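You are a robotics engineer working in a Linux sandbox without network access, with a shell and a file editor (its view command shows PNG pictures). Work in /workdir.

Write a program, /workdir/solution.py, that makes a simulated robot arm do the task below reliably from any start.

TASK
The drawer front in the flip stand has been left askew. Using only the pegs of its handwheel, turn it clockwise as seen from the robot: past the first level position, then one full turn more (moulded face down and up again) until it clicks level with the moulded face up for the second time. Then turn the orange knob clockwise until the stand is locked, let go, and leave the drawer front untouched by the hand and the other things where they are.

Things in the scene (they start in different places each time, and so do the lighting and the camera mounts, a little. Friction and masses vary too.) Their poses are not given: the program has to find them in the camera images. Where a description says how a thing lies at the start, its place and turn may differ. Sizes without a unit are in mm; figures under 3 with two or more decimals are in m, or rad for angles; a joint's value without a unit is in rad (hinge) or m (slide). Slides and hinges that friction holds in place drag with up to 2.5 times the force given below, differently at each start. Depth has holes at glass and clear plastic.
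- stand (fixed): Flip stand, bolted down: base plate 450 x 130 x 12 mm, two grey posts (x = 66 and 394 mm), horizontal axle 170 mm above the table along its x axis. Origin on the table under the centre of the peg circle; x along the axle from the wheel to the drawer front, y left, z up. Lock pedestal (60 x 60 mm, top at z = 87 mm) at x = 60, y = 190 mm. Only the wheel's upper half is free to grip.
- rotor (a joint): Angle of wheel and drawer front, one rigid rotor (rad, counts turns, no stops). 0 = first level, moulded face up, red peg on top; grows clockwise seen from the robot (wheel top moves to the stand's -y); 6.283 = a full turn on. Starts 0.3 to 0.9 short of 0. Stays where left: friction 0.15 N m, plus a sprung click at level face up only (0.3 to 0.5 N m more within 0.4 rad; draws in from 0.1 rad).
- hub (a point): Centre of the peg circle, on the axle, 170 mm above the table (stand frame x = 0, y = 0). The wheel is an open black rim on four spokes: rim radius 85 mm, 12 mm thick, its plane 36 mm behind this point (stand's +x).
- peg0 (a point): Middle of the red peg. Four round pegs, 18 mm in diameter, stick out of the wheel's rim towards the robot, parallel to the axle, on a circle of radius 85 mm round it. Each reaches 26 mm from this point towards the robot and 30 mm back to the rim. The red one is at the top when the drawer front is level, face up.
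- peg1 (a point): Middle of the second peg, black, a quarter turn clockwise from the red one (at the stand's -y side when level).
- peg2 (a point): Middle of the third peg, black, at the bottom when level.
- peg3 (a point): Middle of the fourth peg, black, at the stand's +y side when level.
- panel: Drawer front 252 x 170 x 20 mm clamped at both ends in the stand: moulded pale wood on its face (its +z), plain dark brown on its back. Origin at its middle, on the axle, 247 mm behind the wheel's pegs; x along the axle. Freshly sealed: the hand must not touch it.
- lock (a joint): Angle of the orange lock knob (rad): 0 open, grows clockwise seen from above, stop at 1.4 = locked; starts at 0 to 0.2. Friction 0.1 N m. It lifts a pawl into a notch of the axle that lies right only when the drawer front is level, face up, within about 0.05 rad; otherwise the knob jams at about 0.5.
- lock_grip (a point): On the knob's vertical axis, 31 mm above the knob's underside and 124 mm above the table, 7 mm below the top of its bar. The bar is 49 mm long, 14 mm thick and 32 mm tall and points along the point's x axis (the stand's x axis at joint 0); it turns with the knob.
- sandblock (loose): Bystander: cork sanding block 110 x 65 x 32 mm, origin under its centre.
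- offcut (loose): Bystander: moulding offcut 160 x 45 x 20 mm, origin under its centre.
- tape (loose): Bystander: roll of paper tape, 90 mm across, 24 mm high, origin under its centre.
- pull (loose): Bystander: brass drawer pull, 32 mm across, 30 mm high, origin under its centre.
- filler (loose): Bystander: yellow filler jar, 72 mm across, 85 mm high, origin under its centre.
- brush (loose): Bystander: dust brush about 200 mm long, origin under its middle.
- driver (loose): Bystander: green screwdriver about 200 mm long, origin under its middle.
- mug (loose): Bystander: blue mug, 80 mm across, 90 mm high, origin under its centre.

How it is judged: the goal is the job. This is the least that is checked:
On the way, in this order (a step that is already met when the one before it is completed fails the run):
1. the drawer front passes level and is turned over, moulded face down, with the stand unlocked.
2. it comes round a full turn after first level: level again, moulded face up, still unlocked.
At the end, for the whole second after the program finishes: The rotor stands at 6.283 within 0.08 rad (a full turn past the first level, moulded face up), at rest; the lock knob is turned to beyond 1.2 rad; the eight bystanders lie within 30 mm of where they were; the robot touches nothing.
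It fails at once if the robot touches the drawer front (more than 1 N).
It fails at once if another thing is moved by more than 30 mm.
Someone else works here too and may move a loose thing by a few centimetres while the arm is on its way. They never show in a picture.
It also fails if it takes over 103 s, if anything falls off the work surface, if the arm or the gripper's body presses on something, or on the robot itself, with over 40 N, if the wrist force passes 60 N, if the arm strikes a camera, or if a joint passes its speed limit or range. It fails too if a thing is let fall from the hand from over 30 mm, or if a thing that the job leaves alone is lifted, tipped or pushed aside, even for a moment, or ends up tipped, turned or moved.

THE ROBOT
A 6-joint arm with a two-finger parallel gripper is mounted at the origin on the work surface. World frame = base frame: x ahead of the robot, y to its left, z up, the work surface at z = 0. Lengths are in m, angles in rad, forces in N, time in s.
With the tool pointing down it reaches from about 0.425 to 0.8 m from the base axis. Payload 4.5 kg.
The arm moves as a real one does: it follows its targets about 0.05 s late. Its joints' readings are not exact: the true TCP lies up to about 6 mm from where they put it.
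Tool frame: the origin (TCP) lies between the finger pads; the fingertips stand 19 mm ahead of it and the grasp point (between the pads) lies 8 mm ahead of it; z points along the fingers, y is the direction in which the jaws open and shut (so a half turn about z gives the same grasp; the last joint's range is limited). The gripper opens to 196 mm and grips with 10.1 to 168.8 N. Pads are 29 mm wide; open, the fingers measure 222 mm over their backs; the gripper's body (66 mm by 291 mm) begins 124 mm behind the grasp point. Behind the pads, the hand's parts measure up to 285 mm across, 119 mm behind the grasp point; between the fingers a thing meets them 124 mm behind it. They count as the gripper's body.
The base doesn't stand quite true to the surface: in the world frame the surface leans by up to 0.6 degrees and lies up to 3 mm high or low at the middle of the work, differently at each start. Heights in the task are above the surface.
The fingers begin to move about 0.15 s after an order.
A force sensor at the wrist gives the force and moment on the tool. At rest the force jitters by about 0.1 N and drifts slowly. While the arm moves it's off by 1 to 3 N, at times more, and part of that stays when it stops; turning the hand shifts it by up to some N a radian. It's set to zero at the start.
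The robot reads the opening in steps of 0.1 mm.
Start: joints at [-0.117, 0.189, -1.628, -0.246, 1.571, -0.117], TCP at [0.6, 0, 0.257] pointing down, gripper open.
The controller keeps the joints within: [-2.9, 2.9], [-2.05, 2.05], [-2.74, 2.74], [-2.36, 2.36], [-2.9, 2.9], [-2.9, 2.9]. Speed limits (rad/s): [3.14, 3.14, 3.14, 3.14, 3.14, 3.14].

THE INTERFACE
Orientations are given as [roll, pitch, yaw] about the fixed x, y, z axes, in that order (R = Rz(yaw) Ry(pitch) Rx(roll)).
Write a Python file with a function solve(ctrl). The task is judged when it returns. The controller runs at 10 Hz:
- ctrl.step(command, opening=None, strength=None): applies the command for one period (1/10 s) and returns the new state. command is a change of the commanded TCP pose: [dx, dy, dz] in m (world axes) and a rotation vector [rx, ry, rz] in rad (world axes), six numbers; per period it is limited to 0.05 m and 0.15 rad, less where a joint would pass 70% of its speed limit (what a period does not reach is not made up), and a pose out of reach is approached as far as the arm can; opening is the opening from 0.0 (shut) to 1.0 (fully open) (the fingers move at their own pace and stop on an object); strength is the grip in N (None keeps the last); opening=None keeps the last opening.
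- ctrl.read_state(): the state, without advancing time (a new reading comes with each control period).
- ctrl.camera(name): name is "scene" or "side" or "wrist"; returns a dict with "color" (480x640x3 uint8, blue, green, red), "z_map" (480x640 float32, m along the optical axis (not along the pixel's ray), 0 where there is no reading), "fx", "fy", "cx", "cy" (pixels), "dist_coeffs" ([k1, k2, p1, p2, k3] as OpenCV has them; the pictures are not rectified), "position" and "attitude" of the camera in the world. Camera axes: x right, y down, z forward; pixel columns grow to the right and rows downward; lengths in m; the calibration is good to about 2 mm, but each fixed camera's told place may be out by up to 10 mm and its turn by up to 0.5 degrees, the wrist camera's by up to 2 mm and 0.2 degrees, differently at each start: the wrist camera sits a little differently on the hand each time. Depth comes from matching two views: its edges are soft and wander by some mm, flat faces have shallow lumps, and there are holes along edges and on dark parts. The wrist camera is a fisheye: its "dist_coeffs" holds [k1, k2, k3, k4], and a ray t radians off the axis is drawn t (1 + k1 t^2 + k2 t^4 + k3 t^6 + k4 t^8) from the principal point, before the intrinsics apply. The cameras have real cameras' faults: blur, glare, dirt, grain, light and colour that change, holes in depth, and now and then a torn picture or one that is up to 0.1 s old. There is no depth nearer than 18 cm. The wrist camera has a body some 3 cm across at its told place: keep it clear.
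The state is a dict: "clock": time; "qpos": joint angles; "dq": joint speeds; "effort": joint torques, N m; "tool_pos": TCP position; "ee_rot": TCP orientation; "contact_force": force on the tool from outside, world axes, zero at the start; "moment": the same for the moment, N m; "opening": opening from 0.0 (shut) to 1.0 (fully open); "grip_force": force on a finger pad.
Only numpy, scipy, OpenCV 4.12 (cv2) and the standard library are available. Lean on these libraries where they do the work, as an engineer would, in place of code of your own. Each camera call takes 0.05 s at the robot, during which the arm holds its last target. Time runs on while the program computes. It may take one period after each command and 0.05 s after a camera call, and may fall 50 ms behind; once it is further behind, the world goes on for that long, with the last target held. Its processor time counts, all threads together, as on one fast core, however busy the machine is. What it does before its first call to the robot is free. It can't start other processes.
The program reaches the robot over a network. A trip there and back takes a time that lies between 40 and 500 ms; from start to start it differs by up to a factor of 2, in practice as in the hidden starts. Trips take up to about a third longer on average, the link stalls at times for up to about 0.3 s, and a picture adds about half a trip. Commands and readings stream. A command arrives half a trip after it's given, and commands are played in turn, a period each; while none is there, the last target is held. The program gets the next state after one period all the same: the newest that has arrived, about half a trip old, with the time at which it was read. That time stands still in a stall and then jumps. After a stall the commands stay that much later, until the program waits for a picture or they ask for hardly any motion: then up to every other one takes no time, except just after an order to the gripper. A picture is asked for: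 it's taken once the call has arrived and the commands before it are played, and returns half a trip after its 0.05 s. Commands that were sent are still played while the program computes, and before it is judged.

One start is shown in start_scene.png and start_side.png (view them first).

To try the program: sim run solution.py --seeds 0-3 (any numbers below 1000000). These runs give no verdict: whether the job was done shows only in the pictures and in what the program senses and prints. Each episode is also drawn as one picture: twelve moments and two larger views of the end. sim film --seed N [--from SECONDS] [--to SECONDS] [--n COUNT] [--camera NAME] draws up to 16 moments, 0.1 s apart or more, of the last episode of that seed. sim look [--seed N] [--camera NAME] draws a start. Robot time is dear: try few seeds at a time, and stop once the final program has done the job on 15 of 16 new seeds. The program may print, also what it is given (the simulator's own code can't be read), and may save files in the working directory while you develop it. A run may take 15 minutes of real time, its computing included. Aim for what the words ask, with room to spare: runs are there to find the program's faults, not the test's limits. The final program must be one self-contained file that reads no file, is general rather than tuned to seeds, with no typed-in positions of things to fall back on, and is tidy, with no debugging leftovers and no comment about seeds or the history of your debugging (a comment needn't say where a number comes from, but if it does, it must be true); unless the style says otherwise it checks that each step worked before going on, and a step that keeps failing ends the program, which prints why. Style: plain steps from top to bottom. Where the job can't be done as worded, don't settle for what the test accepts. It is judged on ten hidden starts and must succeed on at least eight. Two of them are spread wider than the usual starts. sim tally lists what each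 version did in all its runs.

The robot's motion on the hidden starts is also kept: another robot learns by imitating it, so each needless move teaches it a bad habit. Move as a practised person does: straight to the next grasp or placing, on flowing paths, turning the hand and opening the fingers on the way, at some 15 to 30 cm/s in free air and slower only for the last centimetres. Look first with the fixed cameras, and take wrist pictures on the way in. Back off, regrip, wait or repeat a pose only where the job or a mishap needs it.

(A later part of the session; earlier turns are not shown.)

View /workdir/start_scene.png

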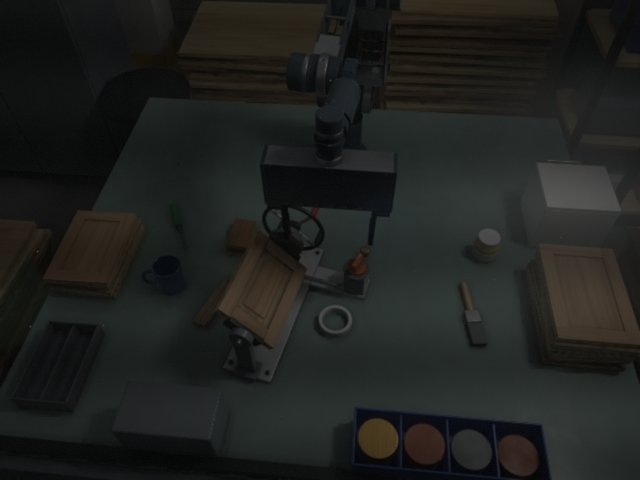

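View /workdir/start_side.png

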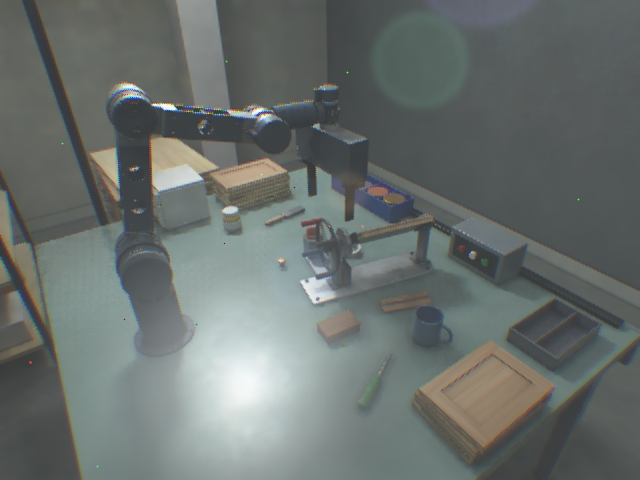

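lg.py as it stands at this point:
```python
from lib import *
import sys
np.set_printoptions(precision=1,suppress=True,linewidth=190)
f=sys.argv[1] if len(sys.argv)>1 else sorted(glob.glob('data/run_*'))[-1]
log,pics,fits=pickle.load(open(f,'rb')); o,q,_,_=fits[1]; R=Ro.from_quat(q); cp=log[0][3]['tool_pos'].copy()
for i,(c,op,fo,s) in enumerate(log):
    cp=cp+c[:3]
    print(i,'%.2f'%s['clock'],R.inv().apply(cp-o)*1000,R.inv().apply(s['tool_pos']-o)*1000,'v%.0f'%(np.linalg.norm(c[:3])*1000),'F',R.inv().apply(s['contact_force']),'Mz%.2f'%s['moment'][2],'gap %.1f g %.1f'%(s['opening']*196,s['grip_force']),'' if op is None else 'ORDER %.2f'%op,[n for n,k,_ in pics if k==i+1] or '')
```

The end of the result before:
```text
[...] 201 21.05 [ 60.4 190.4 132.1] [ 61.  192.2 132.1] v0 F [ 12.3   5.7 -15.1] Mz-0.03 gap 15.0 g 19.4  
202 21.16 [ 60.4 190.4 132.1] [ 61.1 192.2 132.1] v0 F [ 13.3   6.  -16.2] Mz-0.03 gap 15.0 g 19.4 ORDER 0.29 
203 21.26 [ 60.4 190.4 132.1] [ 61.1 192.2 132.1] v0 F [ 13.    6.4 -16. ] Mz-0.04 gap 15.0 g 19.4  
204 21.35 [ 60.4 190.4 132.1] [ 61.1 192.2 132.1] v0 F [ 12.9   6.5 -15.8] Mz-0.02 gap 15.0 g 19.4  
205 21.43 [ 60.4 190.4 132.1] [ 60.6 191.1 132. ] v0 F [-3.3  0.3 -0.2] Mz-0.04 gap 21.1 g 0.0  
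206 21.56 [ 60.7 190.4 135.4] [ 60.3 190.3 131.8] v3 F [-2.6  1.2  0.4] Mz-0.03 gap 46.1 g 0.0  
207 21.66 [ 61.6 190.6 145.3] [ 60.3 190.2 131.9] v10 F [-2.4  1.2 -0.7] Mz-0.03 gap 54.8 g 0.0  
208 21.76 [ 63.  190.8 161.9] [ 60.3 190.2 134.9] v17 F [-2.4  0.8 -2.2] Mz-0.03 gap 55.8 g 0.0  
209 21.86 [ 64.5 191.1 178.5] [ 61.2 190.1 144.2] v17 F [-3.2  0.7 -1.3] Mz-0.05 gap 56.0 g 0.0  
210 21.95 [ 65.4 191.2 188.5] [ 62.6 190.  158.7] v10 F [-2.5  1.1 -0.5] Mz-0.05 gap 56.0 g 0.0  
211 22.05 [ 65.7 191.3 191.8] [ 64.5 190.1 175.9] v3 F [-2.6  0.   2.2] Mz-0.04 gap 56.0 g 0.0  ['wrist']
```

```bash
cd /workdir; python3 lg.py data/run_1799216052959.pkl | sed -n '15,75p;175,215p'; python3 lg.py | sed -n '15,70p'
```

View /workdir/pics/film_6_2.png

```text
14 1.99 [-23.   72.3 299.1] [-23.9  73.8 301.9] v3 F [-0.5 -0.6 -0.1] Mz-0.01 gap 56.0 g 0.0  
15 2.08 [-19.6  69.2 292.8] [-23.   73.2 300.8] v8 F [ 0.2 -0.5  0.4] Mz-0.01 gap 56.0 g 0.0  
16 2.19 [-14.1  64.  282.2] [-20.3  70.8 295.9] v13 F [-0.6 -0.1  1. ] Mz-0.01 gap 56.0 g 0.0  
17 2.28 [ -7.2  56.9 267. ] [-15.9  66.7 287.6] v18 F [1.2 0.2 0.5] Mz-0.01 gap 56.0 g 0.0  
18 2.38 [ -4.3  52.2 255.3] [ -9.5  60.4 274.3] v13 F [-0.5 -1.5  0.7] Mz0.01 gap 56.0 g 0.0 ORDER 0.00 
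19 2.49 [ -4.   49.7 247.9] [ -4.9  53.8 259.5] v8 F [-0.  -1.1 -0.1] Mz0.00 gap 56.0 g 0.0  
20 2.59 [ -4.   48.8 245.4] [ -3.8  50.4 250.4] v3 F [ 0.  -0.8  0.2] Mz-0.01 gap 50.0 g 0.0  
21 2.69 [ -4.   48.8 245.4] [ -3.8  49.1 246.3] v0 F [-0.1 -1.2  0. ] Mz-0.00 gap 30.2 g 0.0  
22 2.77 [ -4.   48.8 245.4] [ -3.7  49.5 246. ] v0 F [-3.3  1.7  1.7] Mz-0.24 gap 17.7 g 14.7  
23 2.89 [ -4.   47.1 246.6] [ -3.7  49.5 246. ] v2 F [-2.9  1.1  0.5] Mz-0.24 gap 17.7 g 15.0  
24 2.99 [ -4.   41.5 249.8] [ -3.7  48.3 246.7] v6 F [ 1.1  4.  -1.9] Mz-0.01 gap 17.7 g 15.0  
25 3.09 [ -4.   31.9 254.2] [ -3.7  44.4 249.2] v11 F [ 0.6  5.2 -1.6] Mz0.04 gap 17.7 g 15.0  
26 3.19 [ -4.   17.6 258.3] [ -3.7  36.6 253.4] v15 F [ 3.7  6.9 -5. ] Mz0.23 gap 17.7 g 15.0  
27 3.28 [ -4.    2.8 260. ] [ -3.7  25.7 257.7] v15 F [0.5 8.8 0.3] Mz-0.02 gap 17.7 g 15.1  
28 3.39 [ -4.  -12.  259.2] [ -3.6   9.9 261.3] v15 F [-3.4  5.3  6.4] Mz-0.09 gap 17.7 g 15.0  
29 3.49 [ -4.  -26.5 255.9] [ -3.6  -3.4 261.6] v15 F [-2.9  9.8  6.3] Mz-0.02 gap 17.7 g 15.1  
30 3.58 [ -4.  -40.3 250.2] [ -3.5 -16.9 259.9] v15 F [-3.7  6.1  7.9] Mz0.03 gap 17.7 g 15.1  
31 3.69 [ -4.  -49.4 244.7] [ -3.4 -33.5 254.4] v11 F [-1.4  1.3  4.9] Mz0.06 gap 17.7 g 15.0  
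32 3.79 [ -4.  -54.5 240.9] [ -3.4 -44.8 248.6] v6 F [-3.3  2.4  5.4] Mz0.13 gap 17.7 g 15.0  
33 3.88 [ -4.  -56.2 239.6] [ -3.4 -51.5 244.3] v2 F [-3.1  2.   5. ] Mz0.15 gap 17.7 g 15.0 ORDER 0.29 
34 3.99 [ -4.  -56.2 239.6] [ -3.4 -55.2 241.3] v0 F [-1.8  2.1  3.9] Mz0.13 gap 17.7 g 15.0 ORDER 0.29 
35 4.09 [ -4.  -56.2 239.6] [ -3.5 -56.4 240.3] v0 F [ 0.5 -1.4 -0.3] Mz-0.01 gap 22.4 g 0.0  
36 4.19 [ -4.  -56.9 243. ] [ -3.6 -56.5 240.2] v4 F [ 0.2 -1.   0.2] Mz0.02 gap 41.7 g 0.0  
37 4.29 [ -4.  -58.9 253.4] [ -4.  -56.8 241.1] v11 F [ 0.  -0.5 -1.1] Mz0.01 gap 54.2 g 0.0  
38 4.39 [ -4.  -60.5 270.8] [ -4.3 -57.8 248.2] v17 F [-0.5 -1.8 -1.4] Mz0.01 gap 55.8 g 0.0  
39 4.49 [ -4.  -48.8 290.9] [ -4.  -60.  262.5] v23 F [-1.8 -1.5 -0.5] Mz-0.01 gap 56.0 g 0.0  
40 4.58 [ -4.  -25.2 297. ] [ -3.8 -56.8 278.7] v24 F [-0.1 -3.6 -1. ] Mz-0.03 gap 56.0 g 0.0  
41 4.69 [ -4.   -0.7 297.5] [ -2.5 -36.3 296.9] v25 F [ 1.5 -3.   4. ] Mz-0.01 gap 56.0 g 0.0  
42 4.79 [ -4.   23.7 295.5] [ -2.9 -11.7 299.4] v25 F [0.7 0.1 0.2] Mz-0.00 gap 56.0 g 0.0  
43 4.88 [ -4.   47.8 290.8] [ -3.2  10.9 298.2] v25 F [ 2.2 -1.3  1.5] Mz0.00 gap 56.0 g 0.0  
44 4.99 [ -4.   70.1 281. ] [ -3.1  37.3 294.5] v24 F [ 0.4 -3.  -2. ] Mz0.01 gap 56.0 g 0.0  
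45 5.08 [ -4.   77.8 259.2] [ -2.9  58.7 288. ] v23 F [ 1.  -0.9 -0.8] Mz0.03 gap 56.0 g 0.0  
46 5.19 [ -4.   72.4 242.6] [ -2.9  75.3 270.6] v17 F [ 1.1  0.6 -0.1] Mz0.02 gap 56.0 g 0.0 ORDER 0.00 
47 5.29 [ -4.   68.2 233. ] [ -4.3  75.  249.6] v11 F [-1.3  0.9 -2.8] Mz-0.04 gap 56.0 g 0.0  
48 5.39 [ -4.   66.7 229.8] [ -4.1  70.2 237.2] v4 F [-1.1  0.1 -0.6] Mz0.01 gap 51.2 g 0.0  
49 5.48 [ -4.   66.7 229.8] [ -4.2  67.5 231.2] v0 F [-0.7 -1.1 -1.1] Mz-0.02 gap 33.8 g 0.0  
50 5.59 [ -4.   66.7 229.8] [ -3.9  67.3 230.1] v0 F [-2.5  0.  -0.4] Mz-0.20 gap 17.7 g 15.4  
51 5.69 [ -4.   65.4 231.3] [ -3.9  67.2 230.1] v2 F [-1.2  0.  -2.7] Mz-0.10 gap 17.7 g 15.0  
52 5.78 [ -4.   61.1 235.7] [ -3.9  66.6 230.8] v6 F [-0.6  2.6 -3. ] Mz-0.04 gap 17.7 g 15.0  
53 5.88 [ -4.   53.3 242.3] [ -3.9  64.  233.7] v10 F [ 1.2  3.4 -3.5] Mz0.00 gap 17.7 g 15.0  
54 5.99 [ -4.   41.3 249.9] [ -3.8  57.7 239.9] v14 F [-0.2  4.9 -3.3] Mz-0.02 gap 17.7 g 15.0  
55 6.09 [ -4.   28.2 255.5] [ -3.8  47.8 247.5] v14 F [-1.   4.8 -1. ] Mz-0.05 gap 17.7 g 15.0  
56 6.19 [ -4.   14.3 258.9] [ -3.7  35.3 254.4] v14 F [-1.9  6.   1. ] Mz-0.08 gap 17.7 g 15.0  
57 6.29 [ -4.    0.1 260. ] [ -3.7  22.1 259.2] v14 F [-2.9  7.1  4.1] Mz-0.13 gap 17.7 g 15.0  
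58 6.39 [ -4.  -14.1 258.9] [ -3.7   8.2 261.7] v14 F [-5.   6.4  4.2] Mz-0.10 gap 17.7 g 15.0  
59 6.49 [ -4.  -27.9 255.4] [ -3.5  -6.2 261.6] v14 F [-3.6  5.8  6.4] Mz-0.04 gap 17.7 g 15.0  
60 6.59 [ -4.  -41.  249.8] [ -3.4 -20.4 259.1] v14 F [-3.3  4.   5.3] Mz0.04 gap 17.7 g 15.0  
61 6.69 [ -4.  -49.7 244.5] [ -3.3 -34.1 254.3] v10 F [-3.6  4.1  4.3] Mz0.11 gap 17.7 g 15.0  
62 6.79 [ -4.  -54.6 240.9] [ -3.3 -45.2 248.6] v6 F [-3.   3.8  4.7] Mz0.14 gap 17.7 g 15.0  
63 6.89 [ -4.  -56.2 239.6] [ -3.3 -52.  244.1] v2 F [-2.6  2.1  5.5] Mz0.18 gap 17.7 g 15.0 ORDER 0.29 
64 6.99 [ -4.  -56.2 239.6] [ -3.3 -55.2 241.5] v0 F [-1.9  1.3  4.3] Mz0.15 gap 17.7 g 15.0 ORDER 0.29 
65 7.08 [ -4.  -56.2 239.6] [ -3.4 -56.4 240.5] v0 F [-0.3 -1.7 -0.3] Mz0.00 gap 21.2 g 0.0  
66 7.19 [ -4.  -56.9 243. ] [ -3.5 -56.5 240.4] v4 F [ 0.1 -1.1 -0. ] Mz-0.00 gap 41.7 g 0.0  
67 7.29 [ -4.  -58.9 253.4] [ -4.  -56.8 241.2] v11 F [-0.  -1.5 -0.6] Mz0.01 gap 54.2 g 0.0  
68 7.38 [ -4.  -60.5 270.8] [ -4.3 -57.7 247.3] v17 F [-0.6 -1.1 -1.6] Mz-0.00 gap 55.7 g 0.0  
69 7.49 [ -4.  -48.8 290.9] [ -4.  -60.  262.5] v23 F [ 0.8 -0.8 -1.2] Mz-0.01 gap 56.0 g 0.0  
70 7.58 [ -4.  -25.2 297. ] [ -3.7 -55.9 280.5] v24 F [ 1.7 -3.7  0.8] Mz-0.01 gap 56.0 g 0.0  
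71 7.69 [ -4.   -0.7 297.5] [ -2.5 -36.3 296.9] v25 F [ 1.4 -2.8  1.4] Mz-0.00 gap 56.0 g 0.0  
72 7.79 [ -4.   23.7 295.5] [ -2.9 -11.7 299.4] v25 F [-0.5 -1.8  0.5] Mz-0.01 gap 56.0 g 0.0  
73 7.88 [ -4.   47.8 290.8] [ -3.1  10.9 298.2] v25 F [ 1.  -3.6  1.4] Mz0.01 gap 56.0 g 0.0  
74 7.99 [ -4.   70.1 281. ] [ -3.1  37.3 294.5] v24 F [-1.4 -1.6  1.4] Mz0.01 gap 56.0 g 0.0  
174 18.28 [ 55.6 194.1 162. ] [ 51.7 197.2 184.4] v17 F [ 0.2 -0.2  1.8] Mz-0.02 gap 56.0 g 0.0  
175 18.38 [ 58.  192.3 145.3] [ 54.5 195.7 171.8] v17 F [ 0.9 -0.7  1.9] Mz0.01 gap 56.0 g 0.0 ORDER 0.00 
176 18.48 [ 58.3 191.3 135.1] [ 57.4 193.4 152.9] v10 F [ 0.2  0.2 -0.7] Mz0.00 gap 56.0 g 0.0  
177 18.58 [ 58.3 191.  131.7] [ 58.2 191.6 138.9] v3 F [-0.5 -0.8 -1.1] Mz-0.01 gap 51.2 g 0.0  
178 18.68 [ 58.3 191.  131.7] [ 58.2 191.  132.6] v0 F [ 0.4 -1.  -0.5] Mz0.01 gap 32.0 g 0.0  
179 18.78 [ 58.3 191.  131.7] [ 58.1 193.7 132.2] v0 F [ 13.3  15.  -20. ] Mz0.31 gap 15.0 g 19.3  
180 18.88 [ 58.3 191.  131.7] [ 58.1 193.6 132.2] v0 F [ 10.6  16.  -15.7] Mz0.26 gap 15.0 g 19.2  
181 18.97 [ 58.3 191.  131.7] [ 58.1 193.6 132.2] v0 F [ 10.4  16.7 -16. ] Mz0.28 gap 15.0 g 19.2  
182 18.97 [ 58.4 191.  131.7] [ 58.1 193.6 132.2] v0 F [ 10.4  16.7 -16. ] Mz0.28 gap 15.0 g 19.2  
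183 19.18 [ 58.4 191.  131.7] [ 58.1 193.7 132.2] v0 F [ 11.7  16.5 -16.6] Mz0.28 gap 15.0 g 19.2  
184 19.27 [ 58.5 191.  131.7] [ 58.1 193.7 132.2] v0 F [ 13.1  16.4 -17.1] Mz0.31 gap 15.0 g 19.2  
185 19.38 [ 58.6 190.9 131.7] [ 58.2 193.8 132.2] v0 F [ 12.4  17.8 -19. ] Mz0.27 gap 15.1 g 19.2  
186 19.48 [ 58.6 190.9 131.7] [ 58.3 193.8 132.2] v0 F [ 13.4  17.7 -19.5] Mz0.23 gap 15.1 g 19.2  
187 19.58 [ 58.7 190.8 131.7] [ 58.5 193.8 132.2] v0 F [ 14.2  18.2 -20.3] Mz0.16 gap 15.1 g 19.2  
188 19.68 [ 58.7 190.8 131.7] [ 58.6 193.9 132.2] v0 F [ 15.4  19.2 -20.8] Mz0.10 gap 15.1 g 19.2  
189 19.78 [ 58.8 190.7 131.7] [ 58.7 193.9 132.2] v0 F [ 15.8  19.6 -21.4] Mz0.03 gap 15.1 g 19.1  
190 19.88 [ 58.8 190.7 131.7] [ 58.8 193.9 132.2] v0 F [ 15.   20.3 -22.2] Mz-0.03 gap 15.1 g 19.1  
191 19.98 [ 58.8 190.6 131.7] [ 59.  193.9 132.1] v0 F [ 15.   18.9 -20.2] Mz-0.09 gap 15.1 g 19.2  
192 20.08 [ 58.9 190.5 131.7] [ 59.2 193.9 132.1] v0 F [ 12.7  17.6 -14.9] Mz-0.15 gap 15.1 g 19.3  
193 20.18 [ 58.9 190.5 131.7] [ 59.3 193.9 132.1] v0 F [ 12.8  19.  -15.8] Mz-0.21 gap 15.1 g 19.3  
194 20.27 [ 58.9 190.5 131.7] [ 59.4 193.8 132.1] v0 F [ 13.9  19.3 -17.1] Mz-0.25 gap 15.1 g 19.3  
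195 20.38 [ 58.9 190.4 131.7] [ 59.5 193.8 132.1] v0 F [ 14.8  19.7 -18. ] Mz-0.32 gap 15.1 g 19.2  
196 20.48 [ 58.9 190.4 131.7] [ 59.6 193.7 132.1] v0 F [ 14.6  20.5 -18.2] Mz-0.36 gap 15.1 g 19.2 ORDER 0.29 
197 20.58 [ 58.9 190.4 131.7] [ 59.6 193.7 132.1] v0 F [ 15.2  20.2 -19.2] Mz-0.39 gap 15.1 g 19.2  
198 20.68 [ 58.9 190.4 131.7] [ 59.6 193.7 132.1] v0 F [ 15.2  20.2 -18.6] Mz-0.31 gap 15.1 g 19.2  
199 20.78 [ 58.9 190.4 131.7] [ 59.6 192.7 132. ] v0 F [-1.2 -1.3  0.8] Mz0.02 gap 18.7 g 0.0  
200 20.88 [ 59.2 190.5 135. ] [ 59.2 191.1 131.4] v3 F [-1.4 -2.  -0.2] Mz0.02 gap 37.3 g 0.0  
201 20.98 [ 60.1 190.6 145. ] [ 59.3 191.  131.7] v10 F [-1.2 -1.5  0. ] Mz0.00 gap 53.1 g 0.0  
202 21.08 [ 61.6 190.9 161.6] [ 58.8 190.4 132.7] v17 F [-1.8 -1.3 -1. ] Mz0.02 gap 55.7 g 0.0  
203 21.18 [ 63.1 191.2 178.2] [ 59.1 190.2 139. ] v17 F [-2.5 -2.4 -1.3] Mz0.02 gap 56.0 g 0.0  
204 21.28 [ 63.9 191.3 188.1] [ 60.6 190.7 152.6] v10 F [-2.6 -0.7 -1.3] Mz0.01 gap 56.0 g 0.0  
205 21.38 [ 64.2 191.4 191.4] [ 62.6 191.3 170.1] v3 F [-1.7 -1.2 -0.4] Mz0.02 gap 56.0 g 0.0  ['wrist']
14 2.06 [-13.7  90.3 279.2] [-14.2  91.9 283.2] v3 F [1.5 1.7 1.1] Mz0.01 gap 56.0 g 0.0  
15 2.16 [-11.1  85.7 270.7] [-14.   91.6 282.6] v10 F [1.6 2.3 1.5] Mz0.01 gap 56.0 g 0.0  
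16 2.26 [ -7.1  78.3 256.4] [-13.   89.7 279.2] v17 F [2.  3.4 3.1] Mz0.00 gap 56.0 g 0.0  
17 2.36 [ -4.4  71.4 241.6] [-10.3  84.7 270.5] v17 F [0.9 3.2 3.7] Mz0.02 gap 56.0 g 0.0 ORDER 0.00 
18 2.46 [ -4.   68.  232.2] [ -6.7  77.2 256.3] v10 F [1.6 1.6 1. ] Mz0.03 gap 56.0 g 0.0  
19 2.55 [ -4.  67. 229.] [ -4.6  71.2 242.5] v3 F [ 2.7  0.7 -2. ] Mz0.08 gap 56.0 g 0.0  
20 2.66 [ -4.  67. 229.] [ -4.3  67.5 232.1] v0 F [ 1.7  0.7 -0.7] Mz0.03 gap 42.3 g 0.0  
21 2.76 [ -4.  67. 229.] [ -4.2  66.6 229.3] v0 F [ 1.4  1.4 -0. ] Mz0.03 gap 21.2 g 0.0  
22 2.87 [ -4.  67. 229.] [ -3.9  67.4 229. ] v0 F [-4.9  7.7  5.7] Mz-0.62 gap 17.7 g 15.1  
23 2.96 [ -4.   65.5 230.7] [ -3.9  67.4 229. ] v2 F [-4.9  7.7  6. ] Mz-0.62 gap 17.7 g 15.0  
24 3.07 [ -4.   61.  235.4] [ -3.9  67.4 229. ] v7 F [-7.1 12.   8.3] Mz-0.79 gap 17.7 g 15.0  
25 3.14 [ -4.   52.6 242.5] [ -4.   67.1 229.2] v11 F [-0.9 10.9  2.1] Mz-0.32 gap 17.7 g 15.0  
26 3.27 [ -4.   39.6 250.6] [ -4.   63.3 233.3] v15 F [-0.8 16.2 -0.7] Mz-0.30 gap 17.7 g 15.1  
27 3.37 [ -4.   25.3 256.3] [ -3.8  56.4 239.8] v15 F [-10.2  24.3   7.2] Mz-0.72 gap 17.7 g 15.1  
28 3.47 [ -4.   10.3 259.4] [ -3.6  44.3 248.5] v15 F [-9.2 17.2  9.2] Mz-0.51 gap 17.7 g 15.1  
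29 3.56 [ -4.   -5.  259.9] [ -3.3  30.7 255.1] v15 F [-11.1  18.7   9.9] Mz-0.32 gap 17.7 g 15.1  
30 3.67 [ -4.  -20.2 257.7] [ -3.   13.7 259.7] v15 F [-5.9 11.9  8.2] Mz-0.08 gap 17.7 g 15.1  
31 3.77 [ -4.  -34.8 252.9] [ -2.9  -2.3 260.8] v15 F [-7.2 13.4 12.2] Mz0.13 gap 17.7 g 15.1  
32 3.86 [ -4.  -48.3 245.7] [ -2.8 -16.2 259.3] v15 F [-3.7  9.6  8.9] Mz0.09 gap 17.7 g 15.1  
33 3.97 [ -4.  -57.1 239.1] [ -2.8 -32.8 254.7] v11 F [-0.7  5.7  4.2] Mz0.02 gap 17.7 g 15.0  
34 4.07 [ -4.  -61.9 234.7] [ -2.8 -46.4 247.7] v7 F [2.7 2.3 6.3] Mz-0.08 gap 17.7 g 15.0  
35 4.16 [ -4.  -63.5 233.1] [ -2.9 -55.3 241.4] v2 F [3.2 0.8 5.9] Mz-0.16 gap 17.7 g 15.0 ORDER 0.29 
36 4.27 [ -4.  -63.5 233.1] [ -3.  -61.2 236. ] v0 F [ 4.6 -0.3  4.1] Mz-0.29 gap 17.7 g 15.0 ORDER 0.29 
37 4.36 [ -4.  -63.5 233.1] [ -3.  -63.  234.1] v0 F [3.2 2.4 4.9] Mz-0.16 gap 17.7 g 15.0  
38 4.46 [ -4.  -63.5 233.1] [ -3.7 -63.7 233.4] v0 F [ 1.  -0.2 -1.3] Mz0.02 gap 26.6 g 0.0  
39 4.56 [ -4.  -64.7 236.4] [ -3.8 -63.6 233.3] v4 F [ 1.5  0.  -1.2] Mz0.01 gap 47.0 g 0.0  
40 4.65 [ -4.  -68.2 246.3] [ -3.9 -63.5 233.3] v11 F [ 1.4 -0.3 -1.3] Mz-0.00 gap 54.8 g 0.0  
41 4.75 [ -4.  -72.4 263.3] [ -4.  -64.2 235.6] v17 F [ 1.9  0.5 -1.8] Mz0.01 gap 55.8 g 0.0  
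42 4.87 [ -4.  -63.4 284.6] [ -4.  -67.8 245.6] v23 F [ 2.2 -0.7 -2.9] Mz0.00 gap 56.0 g 0.0  
43 4.96 [ -4.  -40.6 293.3] [ -4.3 -71.9 259.3] v24 F [  1.3 -10.8  -1.9] Mz-0.03 gap 56.0 g 0.0  
44 5.06 [ -4.  -16.3 296.6] [ -4.6 -66.3 279.7] v25 F [-0.4 -6.   3. ] Mz0.02 gap 56.0 g 0.0  
45 5.16 [ -4.    8.2 297.3] [ -3.5 -46.5 292.9] v25 F [-0.3 -1.4  2.3] Mz0.02 gap 56.0 g 0.0  
46 5.26 [ -4.   32.7 295.4] [ -3.6 -21.6 297. ] v25 F [ 1.1  1.7 -2.2] Mz0.04 gap 56.0 g 0.0  
47 5.36 [ -4.   55.9 288.1] [ -3.7   3.2 297.9] v24 F [-0.2 -1.4  0.9] Mz0.01 gap 56.0 g 0.0  
48 5.47 [ -4.   66.4 267.3] [ -3.6  29.7 296.2] v23 F [0.1 0.5 2.8] Mz0.00 gap 56.0 g 0.0  
49 5.55 [ -4.   63.5 250.1] [ -3.4  49.1 290.9] v17 F [2.5 3.3 2.9] Mz0.01 gap 56.0 g 0.0 ORDER 0.00 
50 5.65 [ -4.   60.7 239.9] [ -2.9  63.2 274.6] v11 F [ 3.4  7.  -0.6] Mz0.06 gap 56.0 g 0.0  
51 5.76 [ -4.   59.8 236.6] [ -3.8  64.3 254.1] v4 F [ 1.6  4.  -2.2] Mz0.05 gap 56.0 g 0.0  
52 5.87 [ -4.   59.8 236.6] [ -3.9  61.3 241.8] v0 F [ 2.1  0.8 -1.9] Mz0.04 gap 45.5 g 0.0  
53 5.96 [ -4.   59.8 236.6] [ -3.8  60.  237.9] v0 F [ 1.3  1.3 -0.7] Mz0.03 gap 26.6 g 0.0  
54 6.06 [ -4.   59.8 236.6] [ -3.4  60.7 237.2] v0 F [-4.6 10.4  6.7] Mz-0.51 gap 17.7 g 15.5  
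55 6.16 [ -4.   58.3 237.9] [ -3.4  60.7 237.2] v2 F [-4.4 10.4  6.4] Mz-0.48 gap 17.7 g 15.0  
56 6.26 [ -4.   53.5 241.8] [ -3.4  60.7 237.2] v6 F [-4.3 12.2  6.7] Mz-0.47 gap 17.7 g 15.0  
57 6.36 [ -4.   45.1 247.5] [ -3.4  60.3 237.4] v10 F [-5.5 18.6  7.4] Mz-0.56 gap 17.7 g 15.0  
58 6.45 [ -4.   32.3 253.8] [ -3.4  57.6 239.8] v14 F [-4.7 18.4  5.7] Mz-0.50 gap 17.7 g 15.1  
59 6.57 [ -4.   18.7 258. ] [ -3.3  49.2 246.3] v14 F [-9.8 23.1 10.4] Mz-0.56 gap 17.7 g 15.1  
60 6.67 [ -4.    4.6 259.9] [ -3.1  36.2 253.6] v14 F [-7.9 14.6 10.3] Mz-0.30 gap 17.7 g 15.1  
61 6.76 [ -4.   -9.7 259.5] [ -2.9  22.9 258.4] v14 F [-4.6 12.2 10. ] Mz-0.13 gap 17.7 g 15.1  
62 6.85 [ -4.  -23.7 256.8] [ -2.8   9.6 261. ] v14 F [-2.1 11.4  7.4] Mz-0.05 gap 17.7 g 15.1  
63 6.95 [ -4.  -37.  251.9] [ -2.8  -5.  261.4] v14 F [-2.8 10.3  8.6] Mz0.00 gap 17.7 g 15.1  
64 7.05 [ -4.  -49.5 244.9] [ -2.7 -19.4 259.4] v14 F [0.6 7.4 7.3] Mz0.01 gap 17.7 g 15.1  
65 7.17 [ -4.  -57.5 238.7] [ -2.8 -35.4 254.3] v10 F [-0.6  7.8  7.9] Mz0.06 gap 17.7 g 15.0  
66 7.26 [ -4.  -62.  234.6] [ -2.8 -47.1 248.1] v6 F [1.5 1.1 6. ] Mz-0.11 gap 17.7 g 15.0  
67 7.37 [ -4.  -63.5 233.1] [ -2.9 -56.8 241. ] v2 F [2.8 0.8 5.5] Mz-0.24 gap 17.7 g 15.0 ORDER 0.29 
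68 7.47 [ -4.  -63.5 233.1] [ -2.9 -61.7 236.4] v0 F [ 4.5 -0.2  4.9] Mz-0.31 gap 17.7 g 15.0 ORDER 0.29 
69 7.57 [ -4.  -63.5 233.1] [ -3.  -63.4 234.6] v0 F [3.3 2.  4.6] Mz-0.23 gap 17.7 g 15.0
```

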